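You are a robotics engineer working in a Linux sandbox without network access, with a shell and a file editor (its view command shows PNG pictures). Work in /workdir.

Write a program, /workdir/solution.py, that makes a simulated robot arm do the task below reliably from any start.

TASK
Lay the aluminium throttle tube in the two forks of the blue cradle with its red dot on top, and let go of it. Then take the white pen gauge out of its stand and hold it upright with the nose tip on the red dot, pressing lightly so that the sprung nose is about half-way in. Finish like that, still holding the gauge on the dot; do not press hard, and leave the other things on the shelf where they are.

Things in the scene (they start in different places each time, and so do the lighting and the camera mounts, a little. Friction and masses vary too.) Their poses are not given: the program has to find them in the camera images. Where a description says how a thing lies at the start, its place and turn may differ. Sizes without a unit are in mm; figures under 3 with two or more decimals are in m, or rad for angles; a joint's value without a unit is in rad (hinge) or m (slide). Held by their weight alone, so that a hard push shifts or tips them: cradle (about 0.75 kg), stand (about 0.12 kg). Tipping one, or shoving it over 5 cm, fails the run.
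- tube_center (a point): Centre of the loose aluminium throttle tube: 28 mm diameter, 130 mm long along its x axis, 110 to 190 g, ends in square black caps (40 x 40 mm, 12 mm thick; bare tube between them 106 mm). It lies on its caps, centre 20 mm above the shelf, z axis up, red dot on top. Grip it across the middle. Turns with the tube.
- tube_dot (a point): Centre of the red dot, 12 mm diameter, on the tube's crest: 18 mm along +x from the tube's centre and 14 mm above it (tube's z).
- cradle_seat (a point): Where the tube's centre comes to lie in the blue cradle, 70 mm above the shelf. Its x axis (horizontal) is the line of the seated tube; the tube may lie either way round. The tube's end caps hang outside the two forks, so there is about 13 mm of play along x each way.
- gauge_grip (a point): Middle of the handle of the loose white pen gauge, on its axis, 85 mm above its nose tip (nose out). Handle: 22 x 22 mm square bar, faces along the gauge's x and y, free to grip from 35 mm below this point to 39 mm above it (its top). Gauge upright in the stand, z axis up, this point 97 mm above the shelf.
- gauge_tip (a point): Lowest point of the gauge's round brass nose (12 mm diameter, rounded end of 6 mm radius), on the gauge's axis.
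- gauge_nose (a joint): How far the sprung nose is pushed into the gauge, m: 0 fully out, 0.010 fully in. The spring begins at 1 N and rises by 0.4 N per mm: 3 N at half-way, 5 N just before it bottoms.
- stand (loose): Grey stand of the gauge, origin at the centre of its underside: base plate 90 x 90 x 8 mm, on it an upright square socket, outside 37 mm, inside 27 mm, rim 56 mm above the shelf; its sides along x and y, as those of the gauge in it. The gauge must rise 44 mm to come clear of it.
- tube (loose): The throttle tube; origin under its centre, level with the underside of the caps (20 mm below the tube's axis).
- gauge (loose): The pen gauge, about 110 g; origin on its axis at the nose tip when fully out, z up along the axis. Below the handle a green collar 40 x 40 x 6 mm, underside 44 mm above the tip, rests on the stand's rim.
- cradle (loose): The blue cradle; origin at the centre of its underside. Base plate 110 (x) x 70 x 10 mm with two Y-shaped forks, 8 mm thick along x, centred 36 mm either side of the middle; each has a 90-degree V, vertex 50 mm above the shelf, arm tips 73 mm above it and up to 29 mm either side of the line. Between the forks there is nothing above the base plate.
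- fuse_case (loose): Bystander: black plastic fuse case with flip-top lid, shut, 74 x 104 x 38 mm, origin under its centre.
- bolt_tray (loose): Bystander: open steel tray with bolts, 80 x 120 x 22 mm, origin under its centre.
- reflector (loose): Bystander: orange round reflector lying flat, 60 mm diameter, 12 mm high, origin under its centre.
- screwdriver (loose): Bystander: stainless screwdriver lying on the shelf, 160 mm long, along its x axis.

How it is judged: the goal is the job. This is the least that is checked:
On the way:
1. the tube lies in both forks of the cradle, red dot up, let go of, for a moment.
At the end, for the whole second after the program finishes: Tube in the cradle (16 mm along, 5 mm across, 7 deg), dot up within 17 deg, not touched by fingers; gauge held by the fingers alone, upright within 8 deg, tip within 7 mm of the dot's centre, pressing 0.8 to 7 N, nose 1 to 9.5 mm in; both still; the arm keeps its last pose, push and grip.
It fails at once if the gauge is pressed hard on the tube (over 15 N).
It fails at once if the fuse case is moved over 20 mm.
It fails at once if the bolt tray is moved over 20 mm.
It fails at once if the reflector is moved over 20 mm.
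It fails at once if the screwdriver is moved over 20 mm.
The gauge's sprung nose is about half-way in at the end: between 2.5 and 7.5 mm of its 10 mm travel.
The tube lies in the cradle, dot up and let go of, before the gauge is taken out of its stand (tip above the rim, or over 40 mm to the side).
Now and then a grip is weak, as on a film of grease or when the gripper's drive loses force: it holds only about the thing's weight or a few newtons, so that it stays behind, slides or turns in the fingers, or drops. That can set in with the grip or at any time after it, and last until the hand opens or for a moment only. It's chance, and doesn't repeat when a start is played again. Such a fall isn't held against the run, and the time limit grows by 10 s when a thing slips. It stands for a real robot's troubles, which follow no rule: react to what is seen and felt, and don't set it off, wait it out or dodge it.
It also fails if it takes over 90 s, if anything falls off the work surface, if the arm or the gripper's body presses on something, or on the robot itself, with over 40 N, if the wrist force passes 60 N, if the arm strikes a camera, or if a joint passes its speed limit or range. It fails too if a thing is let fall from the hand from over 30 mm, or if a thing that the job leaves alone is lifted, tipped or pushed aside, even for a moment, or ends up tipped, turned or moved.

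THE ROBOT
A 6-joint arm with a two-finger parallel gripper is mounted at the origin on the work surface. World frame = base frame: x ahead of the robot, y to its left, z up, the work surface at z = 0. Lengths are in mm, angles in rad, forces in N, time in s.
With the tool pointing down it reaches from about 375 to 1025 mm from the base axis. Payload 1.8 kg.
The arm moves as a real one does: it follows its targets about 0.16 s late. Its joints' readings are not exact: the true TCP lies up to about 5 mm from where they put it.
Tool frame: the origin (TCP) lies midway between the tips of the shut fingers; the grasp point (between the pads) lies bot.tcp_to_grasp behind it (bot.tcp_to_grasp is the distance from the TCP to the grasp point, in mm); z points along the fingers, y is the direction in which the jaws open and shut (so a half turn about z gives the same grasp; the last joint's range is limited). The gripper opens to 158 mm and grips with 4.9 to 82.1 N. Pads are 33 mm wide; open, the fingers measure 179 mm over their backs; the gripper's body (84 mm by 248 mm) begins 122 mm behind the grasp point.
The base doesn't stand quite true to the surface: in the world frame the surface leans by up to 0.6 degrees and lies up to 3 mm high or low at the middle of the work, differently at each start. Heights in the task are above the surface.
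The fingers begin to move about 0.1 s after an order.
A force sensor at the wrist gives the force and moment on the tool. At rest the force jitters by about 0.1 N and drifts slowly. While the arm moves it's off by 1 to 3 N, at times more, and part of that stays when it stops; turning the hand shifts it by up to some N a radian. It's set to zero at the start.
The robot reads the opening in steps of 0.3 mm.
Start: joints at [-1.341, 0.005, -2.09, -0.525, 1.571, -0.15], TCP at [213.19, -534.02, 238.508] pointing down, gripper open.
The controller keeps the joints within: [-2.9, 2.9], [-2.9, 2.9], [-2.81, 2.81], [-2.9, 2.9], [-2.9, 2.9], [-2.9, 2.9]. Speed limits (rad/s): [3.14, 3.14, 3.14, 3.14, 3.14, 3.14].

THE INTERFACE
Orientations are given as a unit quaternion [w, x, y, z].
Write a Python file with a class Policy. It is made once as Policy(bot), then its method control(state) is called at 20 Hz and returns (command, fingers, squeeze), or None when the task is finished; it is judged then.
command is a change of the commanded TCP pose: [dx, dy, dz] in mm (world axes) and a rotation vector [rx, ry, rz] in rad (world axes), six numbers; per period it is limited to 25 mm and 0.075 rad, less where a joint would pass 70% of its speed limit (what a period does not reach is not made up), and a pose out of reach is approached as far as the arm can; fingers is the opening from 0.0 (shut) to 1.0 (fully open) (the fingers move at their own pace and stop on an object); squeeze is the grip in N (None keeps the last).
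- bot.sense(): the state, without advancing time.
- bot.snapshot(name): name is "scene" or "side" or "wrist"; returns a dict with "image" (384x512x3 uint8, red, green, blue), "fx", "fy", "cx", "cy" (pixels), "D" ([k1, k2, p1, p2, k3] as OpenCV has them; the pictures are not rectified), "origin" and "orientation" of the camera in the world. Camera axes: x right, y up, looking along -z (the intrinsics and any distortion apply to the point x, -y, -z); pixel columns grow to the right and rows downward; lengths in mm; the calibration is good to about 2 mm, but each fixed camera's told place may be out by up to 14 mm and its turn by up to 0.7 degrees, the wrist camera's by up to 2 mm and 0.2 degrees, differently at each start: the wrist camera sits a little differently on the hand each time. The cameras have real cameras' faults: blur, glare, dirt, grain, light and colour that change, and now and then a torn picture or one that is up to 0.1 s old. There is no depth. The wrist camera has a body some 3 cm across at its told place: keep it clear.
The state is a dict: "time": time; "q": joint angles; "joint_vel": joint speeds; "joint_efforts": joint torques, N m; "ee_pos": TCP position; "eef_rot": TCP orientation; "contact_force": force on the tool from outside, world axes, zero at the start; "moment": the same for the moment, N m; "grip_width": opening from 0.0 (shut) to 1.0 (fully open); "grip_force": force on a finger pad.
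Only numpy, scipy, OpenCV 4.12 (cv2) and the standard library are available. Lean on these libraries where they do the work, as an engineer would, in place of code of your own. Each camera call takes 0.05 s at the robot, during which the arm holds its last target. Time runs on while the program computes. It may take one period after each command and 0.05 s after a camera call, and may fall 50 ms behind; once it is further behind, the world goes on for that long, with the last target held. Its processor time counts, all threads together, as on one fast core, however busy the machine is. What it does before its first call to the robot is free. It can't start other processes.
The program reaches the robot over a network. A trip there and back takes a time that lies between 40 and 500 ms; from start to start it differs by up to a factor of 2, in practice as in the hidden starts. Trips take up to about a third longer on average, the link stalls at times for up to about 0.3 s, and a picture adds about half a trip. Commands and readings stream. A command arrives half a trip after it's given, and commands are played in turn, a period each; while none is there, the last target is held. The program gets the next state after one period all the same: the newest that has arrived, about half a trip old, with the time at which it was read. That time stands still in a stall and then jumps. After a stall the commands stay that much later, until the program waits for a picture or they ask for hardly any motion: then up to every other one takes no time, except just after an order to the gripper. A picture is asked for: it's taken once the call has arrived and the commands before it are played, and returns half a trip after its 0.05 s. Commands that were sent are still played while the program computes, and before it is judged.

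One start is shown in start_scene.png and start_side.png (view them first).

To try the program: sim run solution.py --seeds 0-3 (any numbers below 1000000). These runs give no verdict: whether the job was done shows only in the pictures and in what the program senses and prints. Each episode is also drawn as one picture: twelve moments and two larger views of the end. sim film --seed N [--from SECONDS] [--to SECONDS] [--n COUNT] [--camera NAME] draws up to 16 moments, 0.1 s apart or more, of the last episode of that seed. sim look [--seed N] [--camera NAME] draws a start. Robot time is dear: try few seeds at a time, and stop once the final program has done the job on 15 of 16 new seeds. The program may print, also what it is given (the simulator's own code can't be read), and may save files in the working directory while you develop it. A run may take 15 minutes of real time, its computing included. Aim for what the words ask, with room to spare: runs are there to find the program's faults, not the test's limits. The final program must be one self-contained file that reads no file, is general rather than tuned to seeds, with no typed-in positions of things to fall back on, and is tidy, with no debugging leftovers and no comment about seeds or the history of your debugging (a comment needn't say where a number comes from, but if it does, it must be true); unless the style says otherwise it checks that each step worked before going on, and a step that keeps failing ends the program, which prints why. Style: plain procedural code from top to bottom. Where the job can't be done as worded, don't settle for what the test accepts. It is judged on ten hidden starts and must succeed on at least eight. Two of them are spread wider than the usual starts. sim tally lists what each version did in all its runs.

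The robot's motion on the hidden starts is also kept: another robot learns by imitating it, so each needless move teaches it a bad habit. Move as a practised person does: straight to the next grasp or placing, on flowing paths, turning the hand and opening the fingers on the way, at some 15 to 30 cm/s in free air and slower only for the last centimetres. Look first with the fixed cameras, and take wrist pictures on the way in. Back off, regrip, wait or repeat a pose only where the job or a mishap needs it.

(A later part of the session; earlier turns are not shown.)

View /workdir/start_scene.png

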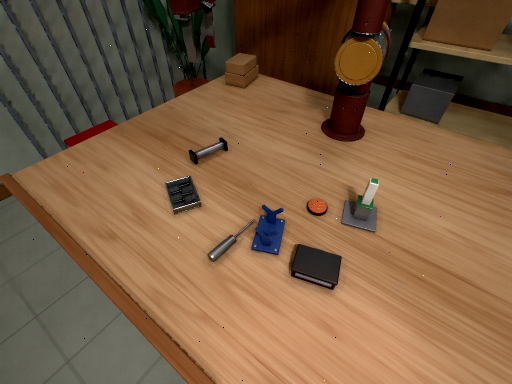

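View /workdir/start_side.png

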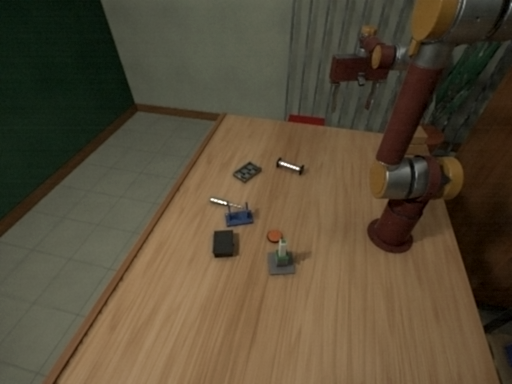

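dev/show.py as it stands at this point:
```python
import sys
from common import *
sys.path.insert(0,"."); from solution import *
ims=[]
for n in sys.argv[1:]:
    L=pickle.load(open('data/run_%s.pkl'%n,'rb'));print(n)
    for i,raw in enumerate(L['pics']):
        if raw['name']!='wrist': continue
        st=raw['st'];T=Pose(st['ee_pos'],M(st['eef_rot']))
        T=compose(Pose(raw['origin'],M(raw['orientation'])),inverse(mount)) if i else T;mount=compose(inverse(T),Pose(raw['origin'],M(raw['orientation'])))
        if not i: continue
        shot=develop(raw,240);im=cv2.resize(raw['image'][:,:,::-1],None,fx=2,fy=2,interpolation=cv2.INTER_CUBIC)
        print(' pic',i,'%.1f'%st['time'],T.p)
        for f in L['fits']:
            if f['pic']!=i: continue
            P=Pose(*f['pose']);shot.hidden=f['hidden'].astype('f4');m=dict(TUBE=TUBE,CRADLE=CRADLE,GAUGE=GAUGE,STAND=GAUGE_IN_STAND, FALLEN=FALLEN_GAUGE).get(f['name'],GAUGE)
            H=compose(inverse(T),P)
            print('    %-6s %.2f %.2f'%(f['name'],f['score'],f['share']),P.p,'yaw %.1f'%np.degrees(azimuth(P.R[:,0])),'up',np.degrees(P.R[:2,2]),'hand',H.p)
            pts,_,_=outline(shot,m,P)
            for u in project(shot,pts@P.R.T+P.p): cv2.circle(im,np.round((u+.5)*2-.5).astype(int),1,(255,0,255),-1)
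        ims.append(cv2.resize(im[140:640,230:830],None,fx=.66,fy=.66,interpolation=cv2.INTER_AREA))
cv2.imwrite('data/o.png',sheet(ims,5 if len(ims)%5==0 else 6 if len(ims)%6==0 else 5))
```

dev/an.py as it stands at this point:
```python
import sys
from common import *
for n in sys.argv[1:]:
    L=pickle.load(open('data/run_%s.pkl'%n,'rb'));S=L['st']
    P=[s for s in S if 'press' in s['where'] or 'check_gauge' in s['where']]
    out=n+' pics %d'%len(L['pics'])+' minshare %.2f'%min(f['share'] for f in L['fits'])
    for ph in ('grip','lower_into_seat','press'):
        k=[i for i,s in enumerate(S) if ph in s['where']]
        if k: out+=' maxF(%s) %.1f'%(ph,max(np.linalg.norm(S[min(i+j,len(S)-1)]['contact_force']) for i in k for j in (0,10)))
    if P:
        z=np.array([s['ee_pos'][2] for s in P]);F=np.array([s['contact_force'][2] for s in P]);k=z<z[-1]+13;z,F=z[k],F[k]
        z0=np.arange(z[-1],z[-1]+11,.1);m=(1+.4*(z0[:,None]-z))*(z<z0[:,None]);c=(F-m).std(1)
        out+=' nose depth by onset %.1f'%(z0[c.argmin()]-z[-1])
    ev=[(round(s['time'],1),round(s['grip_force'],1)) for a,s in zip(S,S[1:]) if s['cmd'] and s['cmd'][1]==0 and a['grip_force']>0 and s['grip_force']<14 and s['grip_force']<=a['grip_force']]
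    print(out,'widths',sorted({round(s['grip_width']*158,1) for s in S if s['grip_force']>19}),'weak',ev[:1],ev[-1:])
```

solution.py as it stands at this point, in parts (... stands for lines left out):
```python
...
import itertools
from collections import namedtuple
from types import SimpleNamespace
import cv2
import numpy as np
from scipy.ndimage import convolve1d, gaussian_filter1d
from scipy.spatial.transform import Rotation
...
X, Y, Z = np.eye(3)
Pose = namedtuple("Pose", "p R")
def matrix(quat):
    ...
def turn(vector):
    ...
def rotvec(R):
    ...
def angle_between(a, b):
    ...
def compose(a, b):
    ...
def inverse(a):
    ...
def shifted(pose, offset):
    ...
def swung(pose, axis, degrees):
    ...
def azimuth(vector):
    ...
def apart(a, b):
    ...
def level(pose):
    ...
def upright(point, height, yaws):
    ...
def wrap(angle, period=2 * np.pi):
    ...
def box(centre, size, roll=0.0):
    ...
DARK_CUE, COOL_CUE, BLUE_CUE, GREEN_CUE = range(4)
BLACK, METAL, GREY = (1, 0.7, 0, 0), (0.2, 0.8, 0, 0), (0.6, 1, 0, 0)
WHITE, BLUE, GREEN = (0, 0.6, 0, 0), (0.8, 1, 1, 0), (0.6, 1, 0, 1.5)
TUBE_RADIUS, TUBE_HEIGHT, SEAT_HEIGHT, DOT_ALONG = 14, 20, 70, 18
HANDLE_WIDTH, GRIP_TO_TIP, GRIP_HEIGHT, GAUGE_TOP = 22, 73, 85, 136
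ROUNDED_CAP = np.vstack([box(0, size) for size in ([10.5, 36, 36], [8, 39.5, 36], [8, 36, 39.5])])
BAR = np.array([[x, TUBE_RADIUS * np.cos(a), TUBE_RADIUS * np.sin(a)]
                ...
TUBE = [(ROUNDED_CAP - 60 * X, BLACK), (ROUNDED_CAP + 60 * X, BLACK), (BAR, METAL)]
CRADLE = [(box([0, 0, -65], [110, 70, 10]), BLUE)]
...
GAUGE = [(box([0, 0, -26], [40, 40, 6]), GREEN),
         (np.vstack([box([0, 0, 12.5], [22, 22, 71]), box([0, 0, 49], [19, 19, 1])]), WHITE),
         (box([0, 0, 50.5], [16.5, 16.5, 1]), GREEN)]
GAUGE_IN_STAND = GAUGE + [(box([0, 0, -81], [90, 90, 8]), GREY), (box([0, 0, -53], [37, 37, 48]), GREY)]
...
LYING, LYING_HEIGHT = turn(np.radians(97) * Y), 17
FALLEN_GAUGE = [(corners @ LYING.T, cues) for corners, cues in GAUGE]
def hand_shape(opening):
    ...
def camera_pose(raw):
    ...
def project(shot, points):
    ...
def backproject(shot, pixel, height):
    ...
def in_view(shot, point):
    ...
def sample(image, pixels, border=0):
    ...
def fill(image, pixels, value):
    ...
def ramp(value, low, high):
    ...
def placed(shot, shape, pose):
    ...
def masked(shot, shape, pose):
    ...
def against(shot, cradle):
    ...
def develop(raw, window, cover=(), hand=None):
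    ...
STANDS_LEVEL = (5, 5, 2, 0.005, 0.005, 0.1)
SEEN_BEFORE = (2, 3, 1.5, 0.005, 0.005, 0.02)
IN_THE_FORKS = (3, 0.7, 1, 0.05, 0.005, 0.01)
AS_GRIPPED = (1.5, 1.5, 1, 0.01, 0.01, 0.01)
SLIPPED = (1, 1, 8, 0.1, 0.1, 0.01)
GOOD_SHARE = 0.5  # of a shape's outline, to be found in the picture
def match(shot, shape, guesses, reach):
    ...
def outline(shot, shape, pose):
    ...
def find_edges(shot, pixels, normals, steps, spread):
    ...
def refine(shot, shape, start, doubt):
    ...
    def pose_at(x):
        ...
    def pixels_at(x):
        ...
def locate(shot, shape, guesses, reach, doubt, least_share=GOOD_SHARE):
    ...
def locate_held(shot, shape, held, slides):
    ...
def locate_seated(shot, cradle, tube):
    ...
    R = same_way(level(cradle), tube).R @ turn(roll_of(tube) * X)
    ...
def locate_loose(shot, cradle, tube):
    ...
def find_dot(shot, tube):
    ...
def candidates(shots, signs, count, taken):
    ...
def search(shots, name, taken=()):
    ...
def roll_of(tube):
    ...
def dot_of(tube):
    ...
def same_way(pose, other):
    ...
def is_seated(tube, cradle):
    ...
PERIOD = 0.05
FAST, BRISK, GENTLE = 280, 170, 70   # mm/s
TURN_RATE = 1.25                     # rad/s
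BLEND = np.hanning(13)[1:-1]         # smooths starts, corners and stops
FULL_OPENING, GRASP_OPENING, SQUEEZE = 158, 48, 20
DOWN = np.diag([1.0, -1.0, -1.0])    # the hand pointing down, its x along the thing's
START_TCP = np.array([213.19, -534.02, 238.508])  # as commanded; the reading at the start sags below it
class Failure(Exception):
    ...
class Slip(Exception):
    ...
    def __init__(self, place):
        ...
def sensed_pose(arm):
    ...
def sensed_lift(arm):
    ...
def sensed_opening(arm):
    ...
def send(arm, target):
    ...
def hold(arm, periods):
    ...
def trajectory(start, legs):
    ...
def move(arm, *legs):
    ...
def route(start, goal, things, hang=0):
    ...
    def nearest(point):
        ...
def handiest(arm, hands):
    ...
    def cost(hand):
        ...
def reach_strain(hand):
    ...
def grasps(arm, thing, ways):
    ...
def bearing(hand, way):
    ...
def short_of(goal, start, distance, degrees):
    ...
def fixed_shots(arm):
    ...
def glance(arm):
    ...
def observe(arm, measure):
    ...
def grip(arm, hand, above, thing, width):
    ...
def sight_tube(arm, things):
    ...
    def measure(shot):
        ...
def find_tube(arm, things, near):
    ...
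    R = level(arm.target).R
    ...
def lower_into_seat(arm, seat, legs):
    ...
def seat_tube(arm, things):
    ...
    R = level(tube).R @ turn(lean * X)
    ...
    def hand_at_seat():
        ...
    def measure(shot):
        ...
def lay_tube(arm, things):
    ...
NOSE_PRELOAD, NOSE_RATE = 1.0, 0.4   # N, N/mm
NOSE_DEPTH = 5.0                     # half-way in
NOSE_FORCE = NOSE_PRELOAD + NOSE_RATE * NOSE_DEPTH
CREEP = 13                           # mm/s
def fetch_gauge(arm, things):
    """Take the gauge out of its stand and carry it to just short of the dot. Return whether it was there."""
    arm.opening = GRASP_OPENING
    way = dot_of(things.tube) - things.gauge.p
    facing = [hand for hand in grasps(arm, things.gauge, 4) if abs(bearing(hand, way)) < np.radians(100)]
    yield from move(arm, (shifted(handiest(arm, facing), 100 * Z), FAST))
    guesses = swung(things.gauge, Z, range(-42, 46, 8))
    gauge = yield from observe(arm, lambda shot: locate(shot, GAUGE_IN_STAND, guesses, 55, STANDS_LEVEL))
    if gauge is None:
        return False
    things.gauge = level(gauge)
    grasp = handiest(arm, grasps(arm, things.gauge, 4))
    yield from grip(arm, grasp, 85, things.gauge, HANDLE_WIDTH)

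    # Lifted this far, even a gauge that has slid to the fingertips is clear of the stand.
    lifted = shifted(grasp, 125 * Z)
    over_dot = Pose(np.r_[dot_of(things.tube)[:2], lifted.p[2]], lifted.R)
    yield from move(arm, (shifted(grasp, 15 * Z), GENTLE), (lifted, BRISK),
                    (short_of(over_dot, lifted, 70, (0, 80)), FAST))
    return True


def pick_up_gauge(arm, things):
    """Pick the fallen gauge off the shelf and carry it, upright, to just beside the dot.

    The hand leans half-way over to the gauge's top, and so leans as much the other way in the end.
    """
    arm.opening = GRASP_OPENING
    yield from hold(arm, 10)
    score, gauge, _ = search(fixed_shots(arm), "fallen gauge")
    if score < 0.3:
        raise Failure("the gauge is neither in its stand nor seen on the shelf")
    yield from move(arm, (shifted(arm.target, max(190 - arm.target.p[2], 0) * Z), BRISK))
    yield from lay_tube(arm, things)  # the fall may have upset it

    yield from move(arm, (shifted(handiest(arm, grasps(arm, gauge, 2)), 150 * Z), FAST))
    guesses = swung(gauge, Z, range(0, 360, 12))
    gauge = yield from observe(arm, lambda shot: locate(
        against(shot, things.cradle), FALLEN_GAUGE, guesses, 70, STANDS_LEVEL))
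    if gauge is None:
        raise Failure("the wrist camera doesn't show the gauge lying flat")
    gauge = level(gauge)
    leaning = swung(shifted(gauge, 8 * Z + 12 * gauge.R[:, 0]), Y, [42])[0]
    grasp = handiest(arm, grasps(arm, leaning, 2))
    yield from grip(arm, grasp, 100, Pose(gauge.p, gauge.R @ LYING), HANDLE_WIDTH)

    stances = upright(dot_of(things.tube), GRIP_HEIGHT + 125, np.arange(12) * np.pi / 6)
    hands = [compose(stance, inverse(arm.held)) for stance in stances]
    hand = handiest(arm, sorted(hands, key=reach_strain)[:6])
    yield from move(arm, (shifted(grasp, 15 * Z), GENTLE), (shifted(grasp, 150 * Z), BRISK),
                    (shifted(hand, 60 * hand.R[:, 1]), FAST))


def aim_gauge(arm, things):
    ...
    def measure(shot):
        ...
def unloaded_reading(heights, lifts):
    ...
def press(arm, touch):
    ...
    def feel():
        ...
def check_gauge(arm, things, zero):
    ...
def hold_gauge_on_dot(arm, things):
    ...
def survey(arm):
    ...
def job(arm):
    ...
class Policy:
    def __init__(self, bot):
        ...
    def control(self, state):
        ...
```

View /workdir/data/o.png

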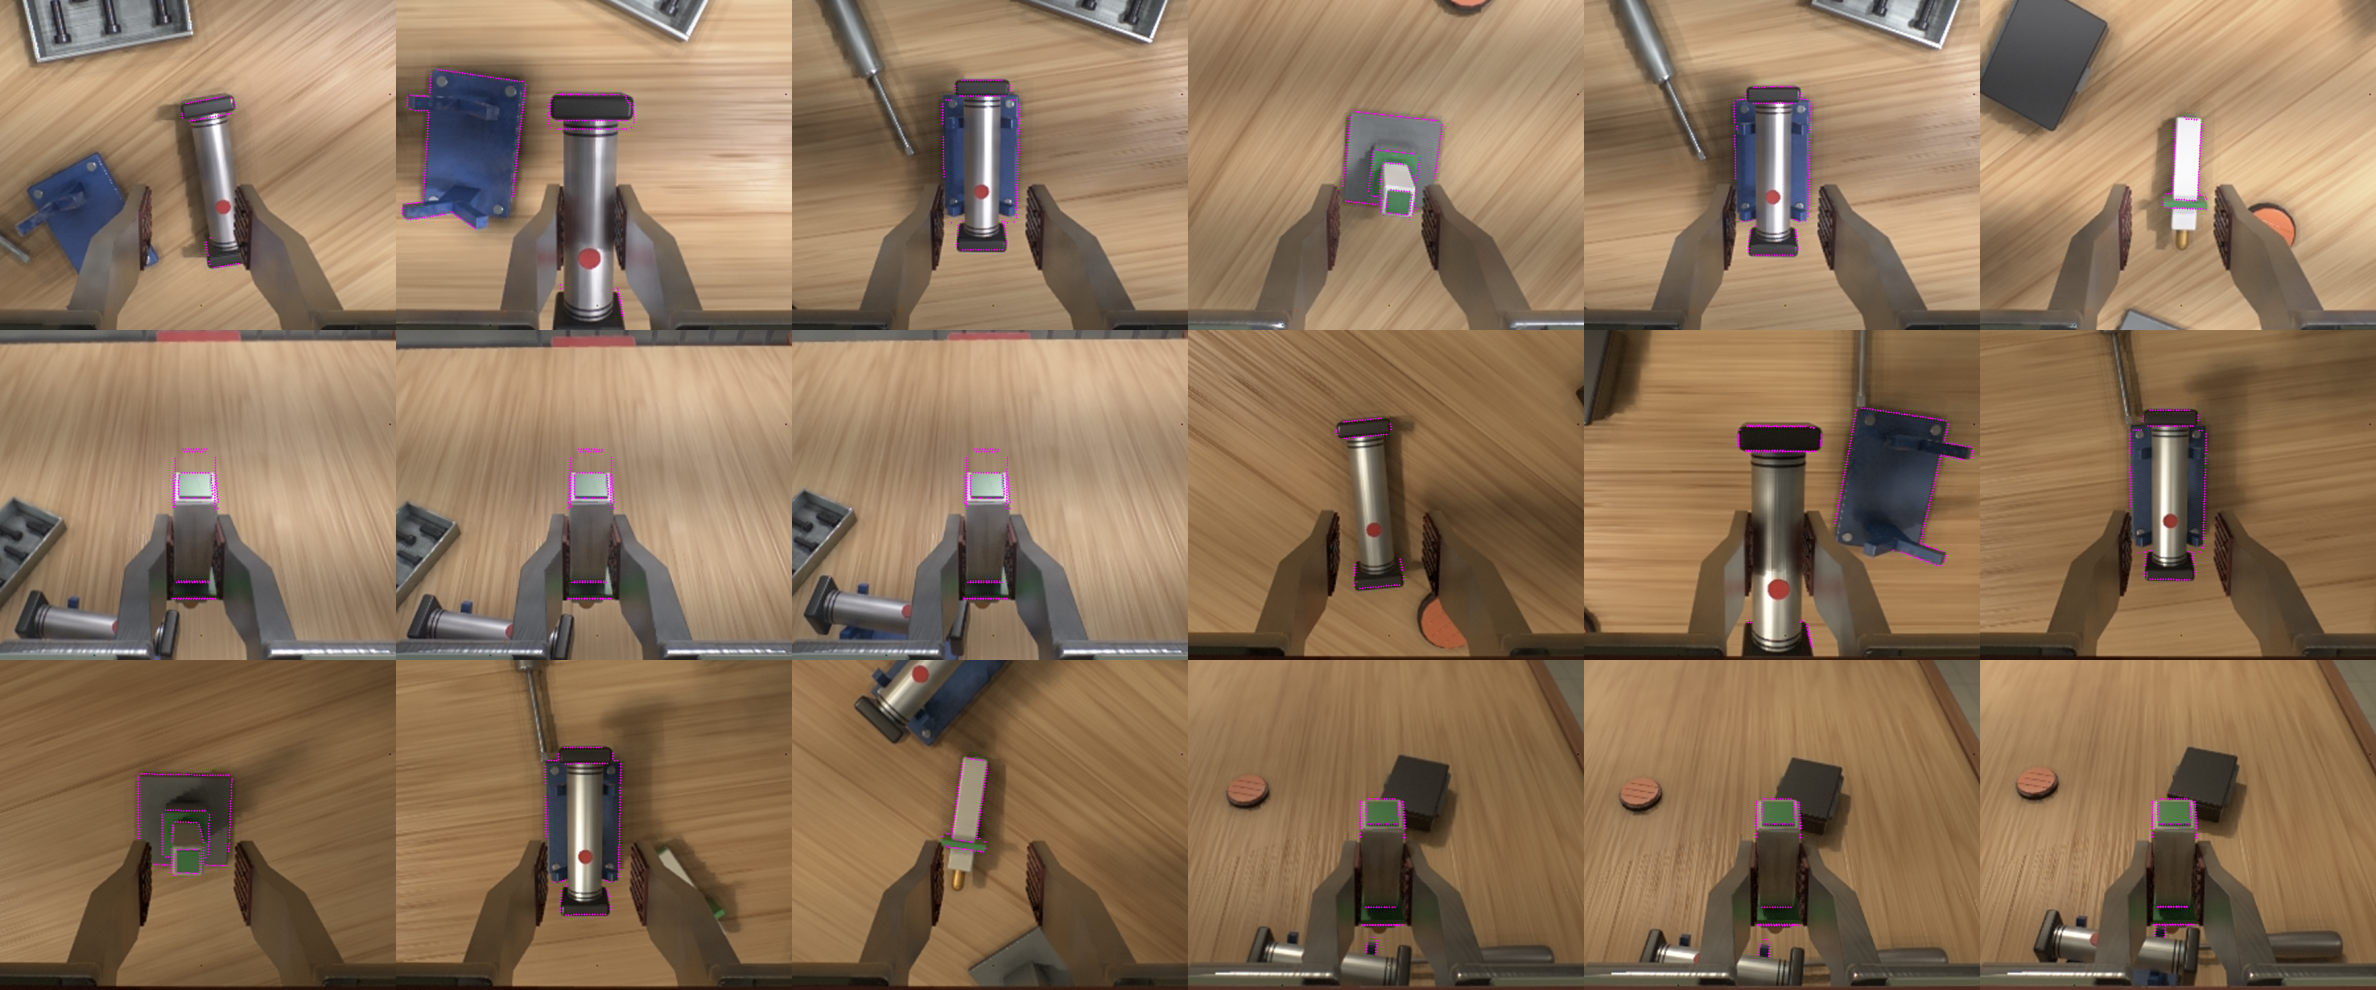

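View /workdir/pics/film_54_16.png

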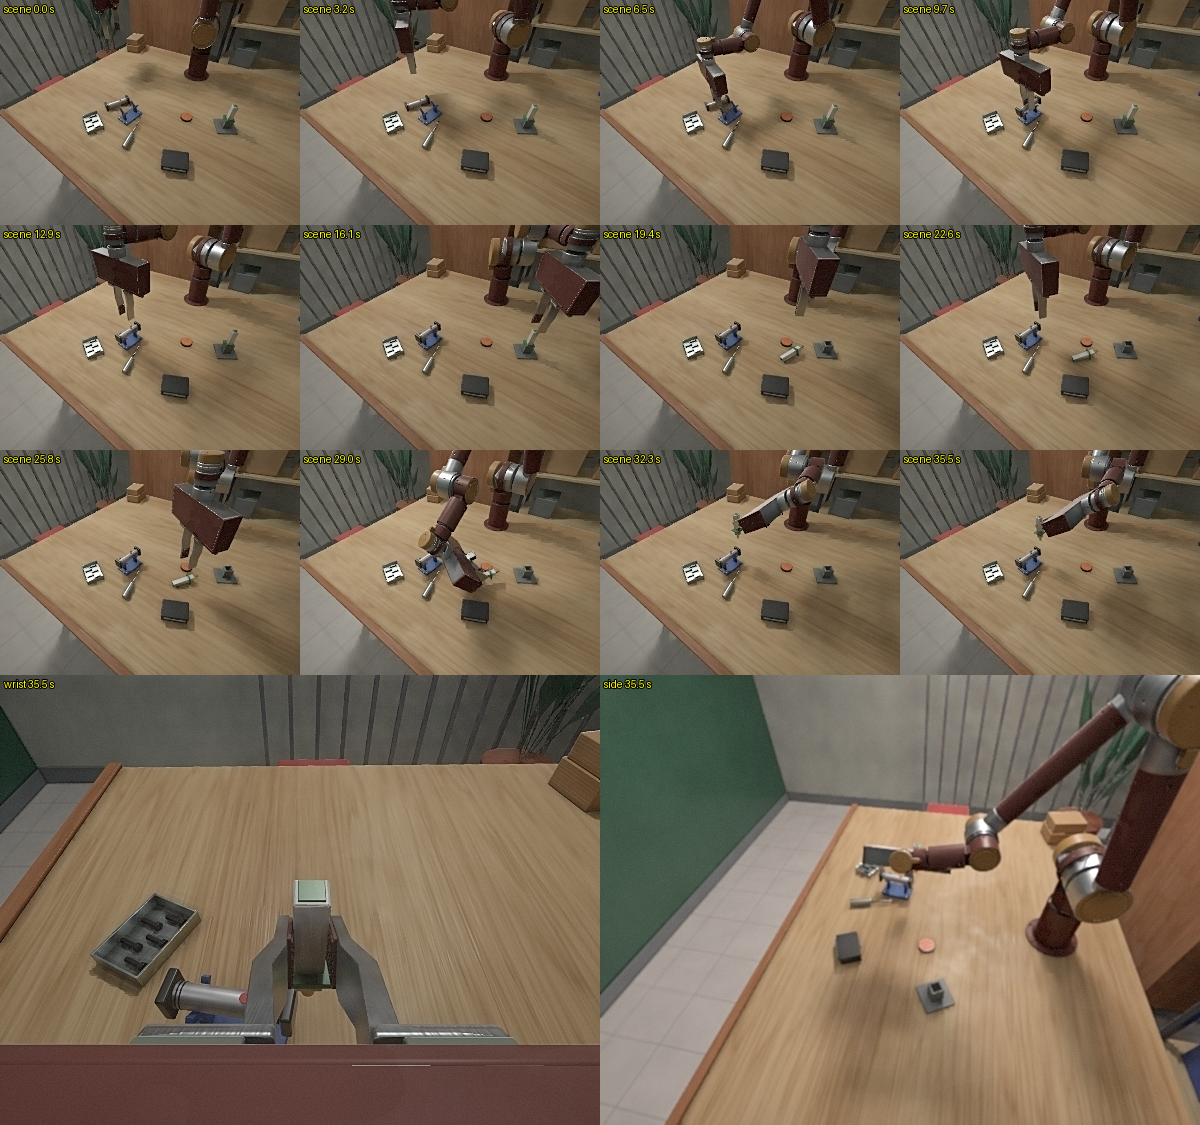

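```bash
cd /workdir && python3 - <<'E'
s=open('solution.py').read()
def rep(a,b):
    global s
    assert s.count(a)==1,a
    s=s.replace(a,b)
rep('''    yield from move(arm, (shifted(grasp, 15 * Z), GENTLE), (shifted(grasp, 150 * Z), BRISK),
                    (shifted(hand, 60 * hand.R[:, 1]), FAST))
''','''    short = 150 if hand.R[2, 0] > 0 else 0  # a camera on the hand's upper side looks over the gauge
    view = shifted(hand, level(hand).R @ [-short, 50, 0])
    yield from move(arm, (shifted(grasp, 15 * Z), GENTLE), (shifted(grasp, 150 * Z), BRISK), (view, FAST))
''')
rep("to just beside the dot","to just short of the dot")
open('solution.py','w').write(s)
E
(cat solution.py dev/tail.py; echo "INJ_WIDTH=22; INJ_AT=27"; cat dev/inject.py) > dev/inj.py; sim run dev/inj.py --seeds 17 | tee data/last.txt
(cat solution.py dev/tail.py; echo "INJ_WIDTH=22; INJ_AT=21"; cat dev/inject.py) > dev/inj.py; sim run dev/inj.py --seeds 23-24 | tee -a data/last.txt; python3 dev/show.py $(grep -o 'run_[0-9]*' data/last.txt | cut -c5-) | grep -v '^ pic' | tail -80;  python3 dev/an.py $(grep -o 'run_[0-9]*' data/last.txt | cut -c5-)
```

```text
seed 17: ran (39.98 s, 1.75 s of it while the program computed)
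  peaks (forces smoothed over 0.04 s; joint_speed as a share of its limit): {'wrist_N': 24.34, 'joint_speed': 0.53}
  printed:
    inject at 21.9333 [ 411.7 -318.   198.2]
    The gauge has slipped; taking it again.
    Stopped: the wrist camera doesn't show the seated tube's dot and the gauge in the hand.
    /workdir/data/run_10183.pkl
seed 17 drawn, picture: /workdir/pics/film_55_17.png
1 run
seed 23: ran (33.34 s, 1.07 s of it while the program computed)
  peaks (forces smoothed over 0.04 s; joint_speed as a share of its limit): {'wrist_N': 14.72, 'joint_speed': 0.27}
  printed:
    inject at 19.2 [533.8 378.2 183.4]
    The gauge has slipped; taking it again.
    Gauge 0.8 mm from the dot, 0.3 deg from upright, pressing 3.0 N; dot 1 deg from the top.
    Done.
    /workdir/data/run_11254.pkl
seed 24: ran (41.94 s, 1.46 s of it while the program computed)
  peaks (forces smoothed over 0.04 s; joint_speed as a share of its limit): {'wrist_N': 19.78, 'joint_speed': 0.3}
  printed:
    The tube has slipped; taking it again.
    inject at 24.6417 [472.8 219.6 184.8]
    The gauge has slipped; taking it again.
    Gauge 1.3 mm from the dot, 0.2 deg from upright, pressing 2.8 N; dot 6 deg from the top.
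    Done.
    /workdir/data/run_11255.pkl
seed 23 drawn, picture: /workdir/pics/film_57_23.png
seed 24 drawn, picture: /workdir/pics/film_57_24.png
2 run
10183
    TUBE   0.82 0.70 [475.99 274.79  20.71] yaw 41.6 up [0.01 0.02] hand [-1.86 -4.11 92.85]
    TUBE   0.71 0.96 [550.05 -31.49 112.12] yaw -179.7 up [ 0.46 -0.01] hand [ -0.21   0.27 -14.12]
    TUBE   0.71 0.97 [549.98 -31.36 112.38] yaw -179.8 up [ 1.74 -1.21] hand [ -0.28   0.13 -14.38]
    CRADLE 0.77 0.99 [ 565.28 -124.18   69.11] yaw -7.6 up [-0.04  0.05] hand [14.41 93.02 28.96]
    CRADLE 0.40 0.84 [ 560.13 -123.03   69.03] yaw -7.7 up [0.01 0.01] hand [-3.43  0.02 91.42]
    TUBE   0.53 0.91 [ 569.85 -124.9    69.53] yaw 172.4 up [0.05 0.09] hand [ 6.46  0.6  90.91]
    STAND  0.87 0.94 [ 372.84 -372.34   84.7 ] yaw 71.1 up [-0.08 -0.38] hand [-8.26 -2.4  89.22]
    CRADLE 0.44 1.00 [ 565.43 -123.83   69.  ] yaw -7.6 up [-0.   -0.03] hand [-3.79 -0.56 94.2 ]
    TUBE   0.56 0.96 [ 569.56 -125.03   69.72] yaw 172.5 up [-0.05 -1.08] hand [ 0.46  0.07 93.48]
    FALLEN 0.71 0.94 [ 479.01 -205.21   17.12] yaw 32.3 up [0.01 0.  ] hand [ 30.26  -9.54 138.8 ]
    GAUGE  0.48 0.89 [ 499.63 -272.05  209.54] yaw 90.1 up [0.31 0.13] hand [-3.54  0.6   3.88]
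    GAUGE  0.46 0.89 [ 499.73 -272.82  210.77] yaw 90.1 up [ 0.17 -0.41] hand [-2.98  0.69  2.54]
    CRADLE 0.22 0.00 [ 570.47 -116.56   69.11] yaw -7.6 up [0. 0.] hand [-27.07  72.34 211.77]
    GAUGE  0.48 0.89 [ 502.11 -271.81  209.13] yaw 90.0 up [ 0.06 -0.4 ] hand [-3.6   0.62  3.83]
    GAUGE  0.47 0.90 [ 502.17 -272.46  210.31] yaw 90.1 up [-0.07 -1.02] hand [-3.02  0.67  2.62]
    CRADLE 0.18 0.00 [ 571.92 -116.51   69.11] yaw -7.6 up [0. 0.] hand [-29.2   70.47 211.34]
    GAUGE  0.45 0.87 [ 502.28 -285.89  200.87] yaw 90.0 up [ 0.06 -0.4 ] hand [-3.41  0.7   3.81]
    GAUGE  0.43 0.87 [ 502.33 -286.77  201.97] yaw 89.9 up [-0.14 -0.87] hand [-3.    0.75  2.46]
    CRADLE 0.34 0.00 [ 570.53 -116.2    69.11] yaw -7.6 up [0. 0.] hand [-14.1   68.81 218.43]
11254
    TUBE   0.84 0.80 [ 468.6  -246.84   19.98] yaw -1.3 up [0.01 0.  ] hand [ 1.55 -1.71 94.15]
    TUBE   0.70 0.61 [591.35 -69.11 111.31] yaw -18.0 up [0.06 0.  ] hand [ -0.45   0.53 -14.11]
    TUBE   0.70 0.99 [592.06 -69.27 113.65] yaw -17.9 up [ 1.68 -1.3 ] hand [  0.28   0.46 -16.46]
    CRADLE 0.88 0.98 [653.56   8.73  71.11] yaw 157.8 up [-0.08  0.06] hand [ 35.19 -92.61  25.9 ]
    CRADLE 0.48 0.99 [653.66   8.12  71.  ] yaw 158.0 up [0.01 0.05] hand [ 2.06  0.51 91.48]
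    TUBE   0.66 0.91 [656.01   7.36  71.02] yaw -21.9 up [-0.12 -0.25] hand [ 4.52  0.33 91.45]
    STAND  0.85 0.94 [531.82 383.49  83.78] yaw 76.6 up [0.02 0.32] hand [ 3.34  2.49 90.27]
    STAND  0.87 0.97 [529.12 381.46  82.88] yaw 77.1 up [ 0.05 -0.06] hand [-2.46  0.55 88.9 ]
    GAUGE  0.61 1.00 [647.94  65.59 208.35] yaw 77.1 up [-0.36  0.14] hand [  0.12   0.96 -11.5 ]
    GAUGE  0.60 1.00 [647.58  65.6  206.79] yaw 77.1 up [-0.81  0.34] hand [-0.24  1.04 -9.94]
    CRADLE 0.52 1.00 [654.12   7.46  71.16] yaw 157.9 up [-0.01  0.04] hand [ 19.08  56.26 125.7 ]
    TUBE   0.54 0.92 [658.51   5.87  71.12] yaw -22.0 up [0.08 0.25] hand [ 23.72  56.82 125.74]
    GAUGE  0.53 0.97 [674.18  -0.58 153.24] yaw 77.1 up [-0.26  0.04] hand [  0.33   0.91 -11.41]
    GAUGE  0.53 0.95 [673.71  -0.57 151.76] yaw 77.1 up [-0.56  0.18] hand [-0.13  1.01 -9.93]
11255
    TUBE   0.82 0.86 [ 403.08 -182.5    19.55] yaw 9.7 up [ 0.02 -0.01] hand [-4.53 -9.   96.12]
    TUBE   0.39 0.65 [ 416.09 -161.59  109.11] yaw 0.2 up [ 0.35 -0.22] hand [  2.67   2.43 -14.03]
    TUBE   0.36 0.63 [ 413.85 -161.27  108.23] yaw 0.5 up [23.02  0.98] hand [  0.43   2.1  -13.15]
    CRADLE 0.85 0.98 [458.16 -77.59  68.55] yaw 0.7 up [-0.18 -0.06] hand [ 45.36 -81.2   26.61]
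    TUBE   0.61 0.89 [ 427.21 -165.     20.21] yaw 168.2 up [ 0.   -0.01] hand [ 2.77 -0.94 92.28]
    TUBE   0.50 0.86 [ 421.35 -162.4   106.84] yaw 0.4 up [ 0.91 -0.24] hand [ -1.7   -1.07 -13.87]
    TUBE   0.50 0.65 [ 420.9  -162.44  114.45] yaw 0.4 up [-0.43 -3.01] hand [ -2.19  -1.05 -21.47]
    CRADLE 0.68 0.95 [458.2  -77.52  67.58] yaw 0.9 up [-0.17 -0.1 ] hand [ 36.2  -85.43  25.48]
    CRADLE 0.42 0.84 [452.83 -77.86  67.53] yaw 1.0 up [-0.    0.03] hand [-3.07  1.91 90.8 ]
    TUBE   0.61 0.93 [462.39 -78.51  68.22] yaw 1.0 up [0.06 0.04] hand [ 6.48  2.71 90.09]
    STAND  0.87 0.97 [473.13 225.19  85.12] yaw 6.7 up [-0.18 -0.37] hand [-4.38 -0.18 88.55]
    STAND  0.85 0.82 [469.09 223.14  85.63] yaw 7.8 up [-0.33 -0.17] hand [-2.36 -0.18 87.19]
    GAUGE  0.60 1.00 [456.07 -10.81 211.03] yaw 7.8 up [-0.22 -0.13] hand [ -2.57  -0.75 -11.48]
    GAUGE  0.57 0.99 [457.99 -10.49 216.43] yaw 7.8 up [ 0.5  -0.18] hand [ -0.61  -0.8  -16.88]
    CRADLE 0.44 1.00 [458.64 -77.84  67.53] yaw 1.0 up [0.02 0.01] hand [ -9.21  65.96 132.04]
    TUBE   0.43 0.89 [462.56 -77.8   67.52] yaw 1.0 up [ 0.02 -1.65] hand [ -5.32  66.44 132.05]
    GAUGE  0.51 0.95 [479.03 -78.47 155.31] yaw 7.9 up [ 0.12 -0.17] hand [ -0.67  -1.1  -16.66]
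    GAUGE  0.51 0.96 [478.49 -78.77 152.63] yaw 7.9 up [-0.41 -0.07] hand [ -1.26  -0.89 -13.98]
10183 pics 14 minshare 0.00 maxF(grip) 24.8 maxF(lower_into_seat) 17.9 widths [21.7, 22.0, 27.7] weak [(22.5, 0.0)] [(31.7, 0.3)]
11254 pics 10 minshare 0.61 maxF(grip) 5.1 maxF(lower_into_seat) 15.3 maxF(press) 3.0 nose depth by onset 4.5 widths [22.0, 27.7] weak [(19.7, 0.0)] [(19.7, 0.0)]
11255 pics 13 minshare 0.63 maxF(grip) 5.0 maxF(lower_into_seat) 20.5 maxF(press) 3.1 nose depth by onset 4.2 widths [22.0, 27.7] weak [(8.0, 0.0)] [(25.1, 0.0)]
```

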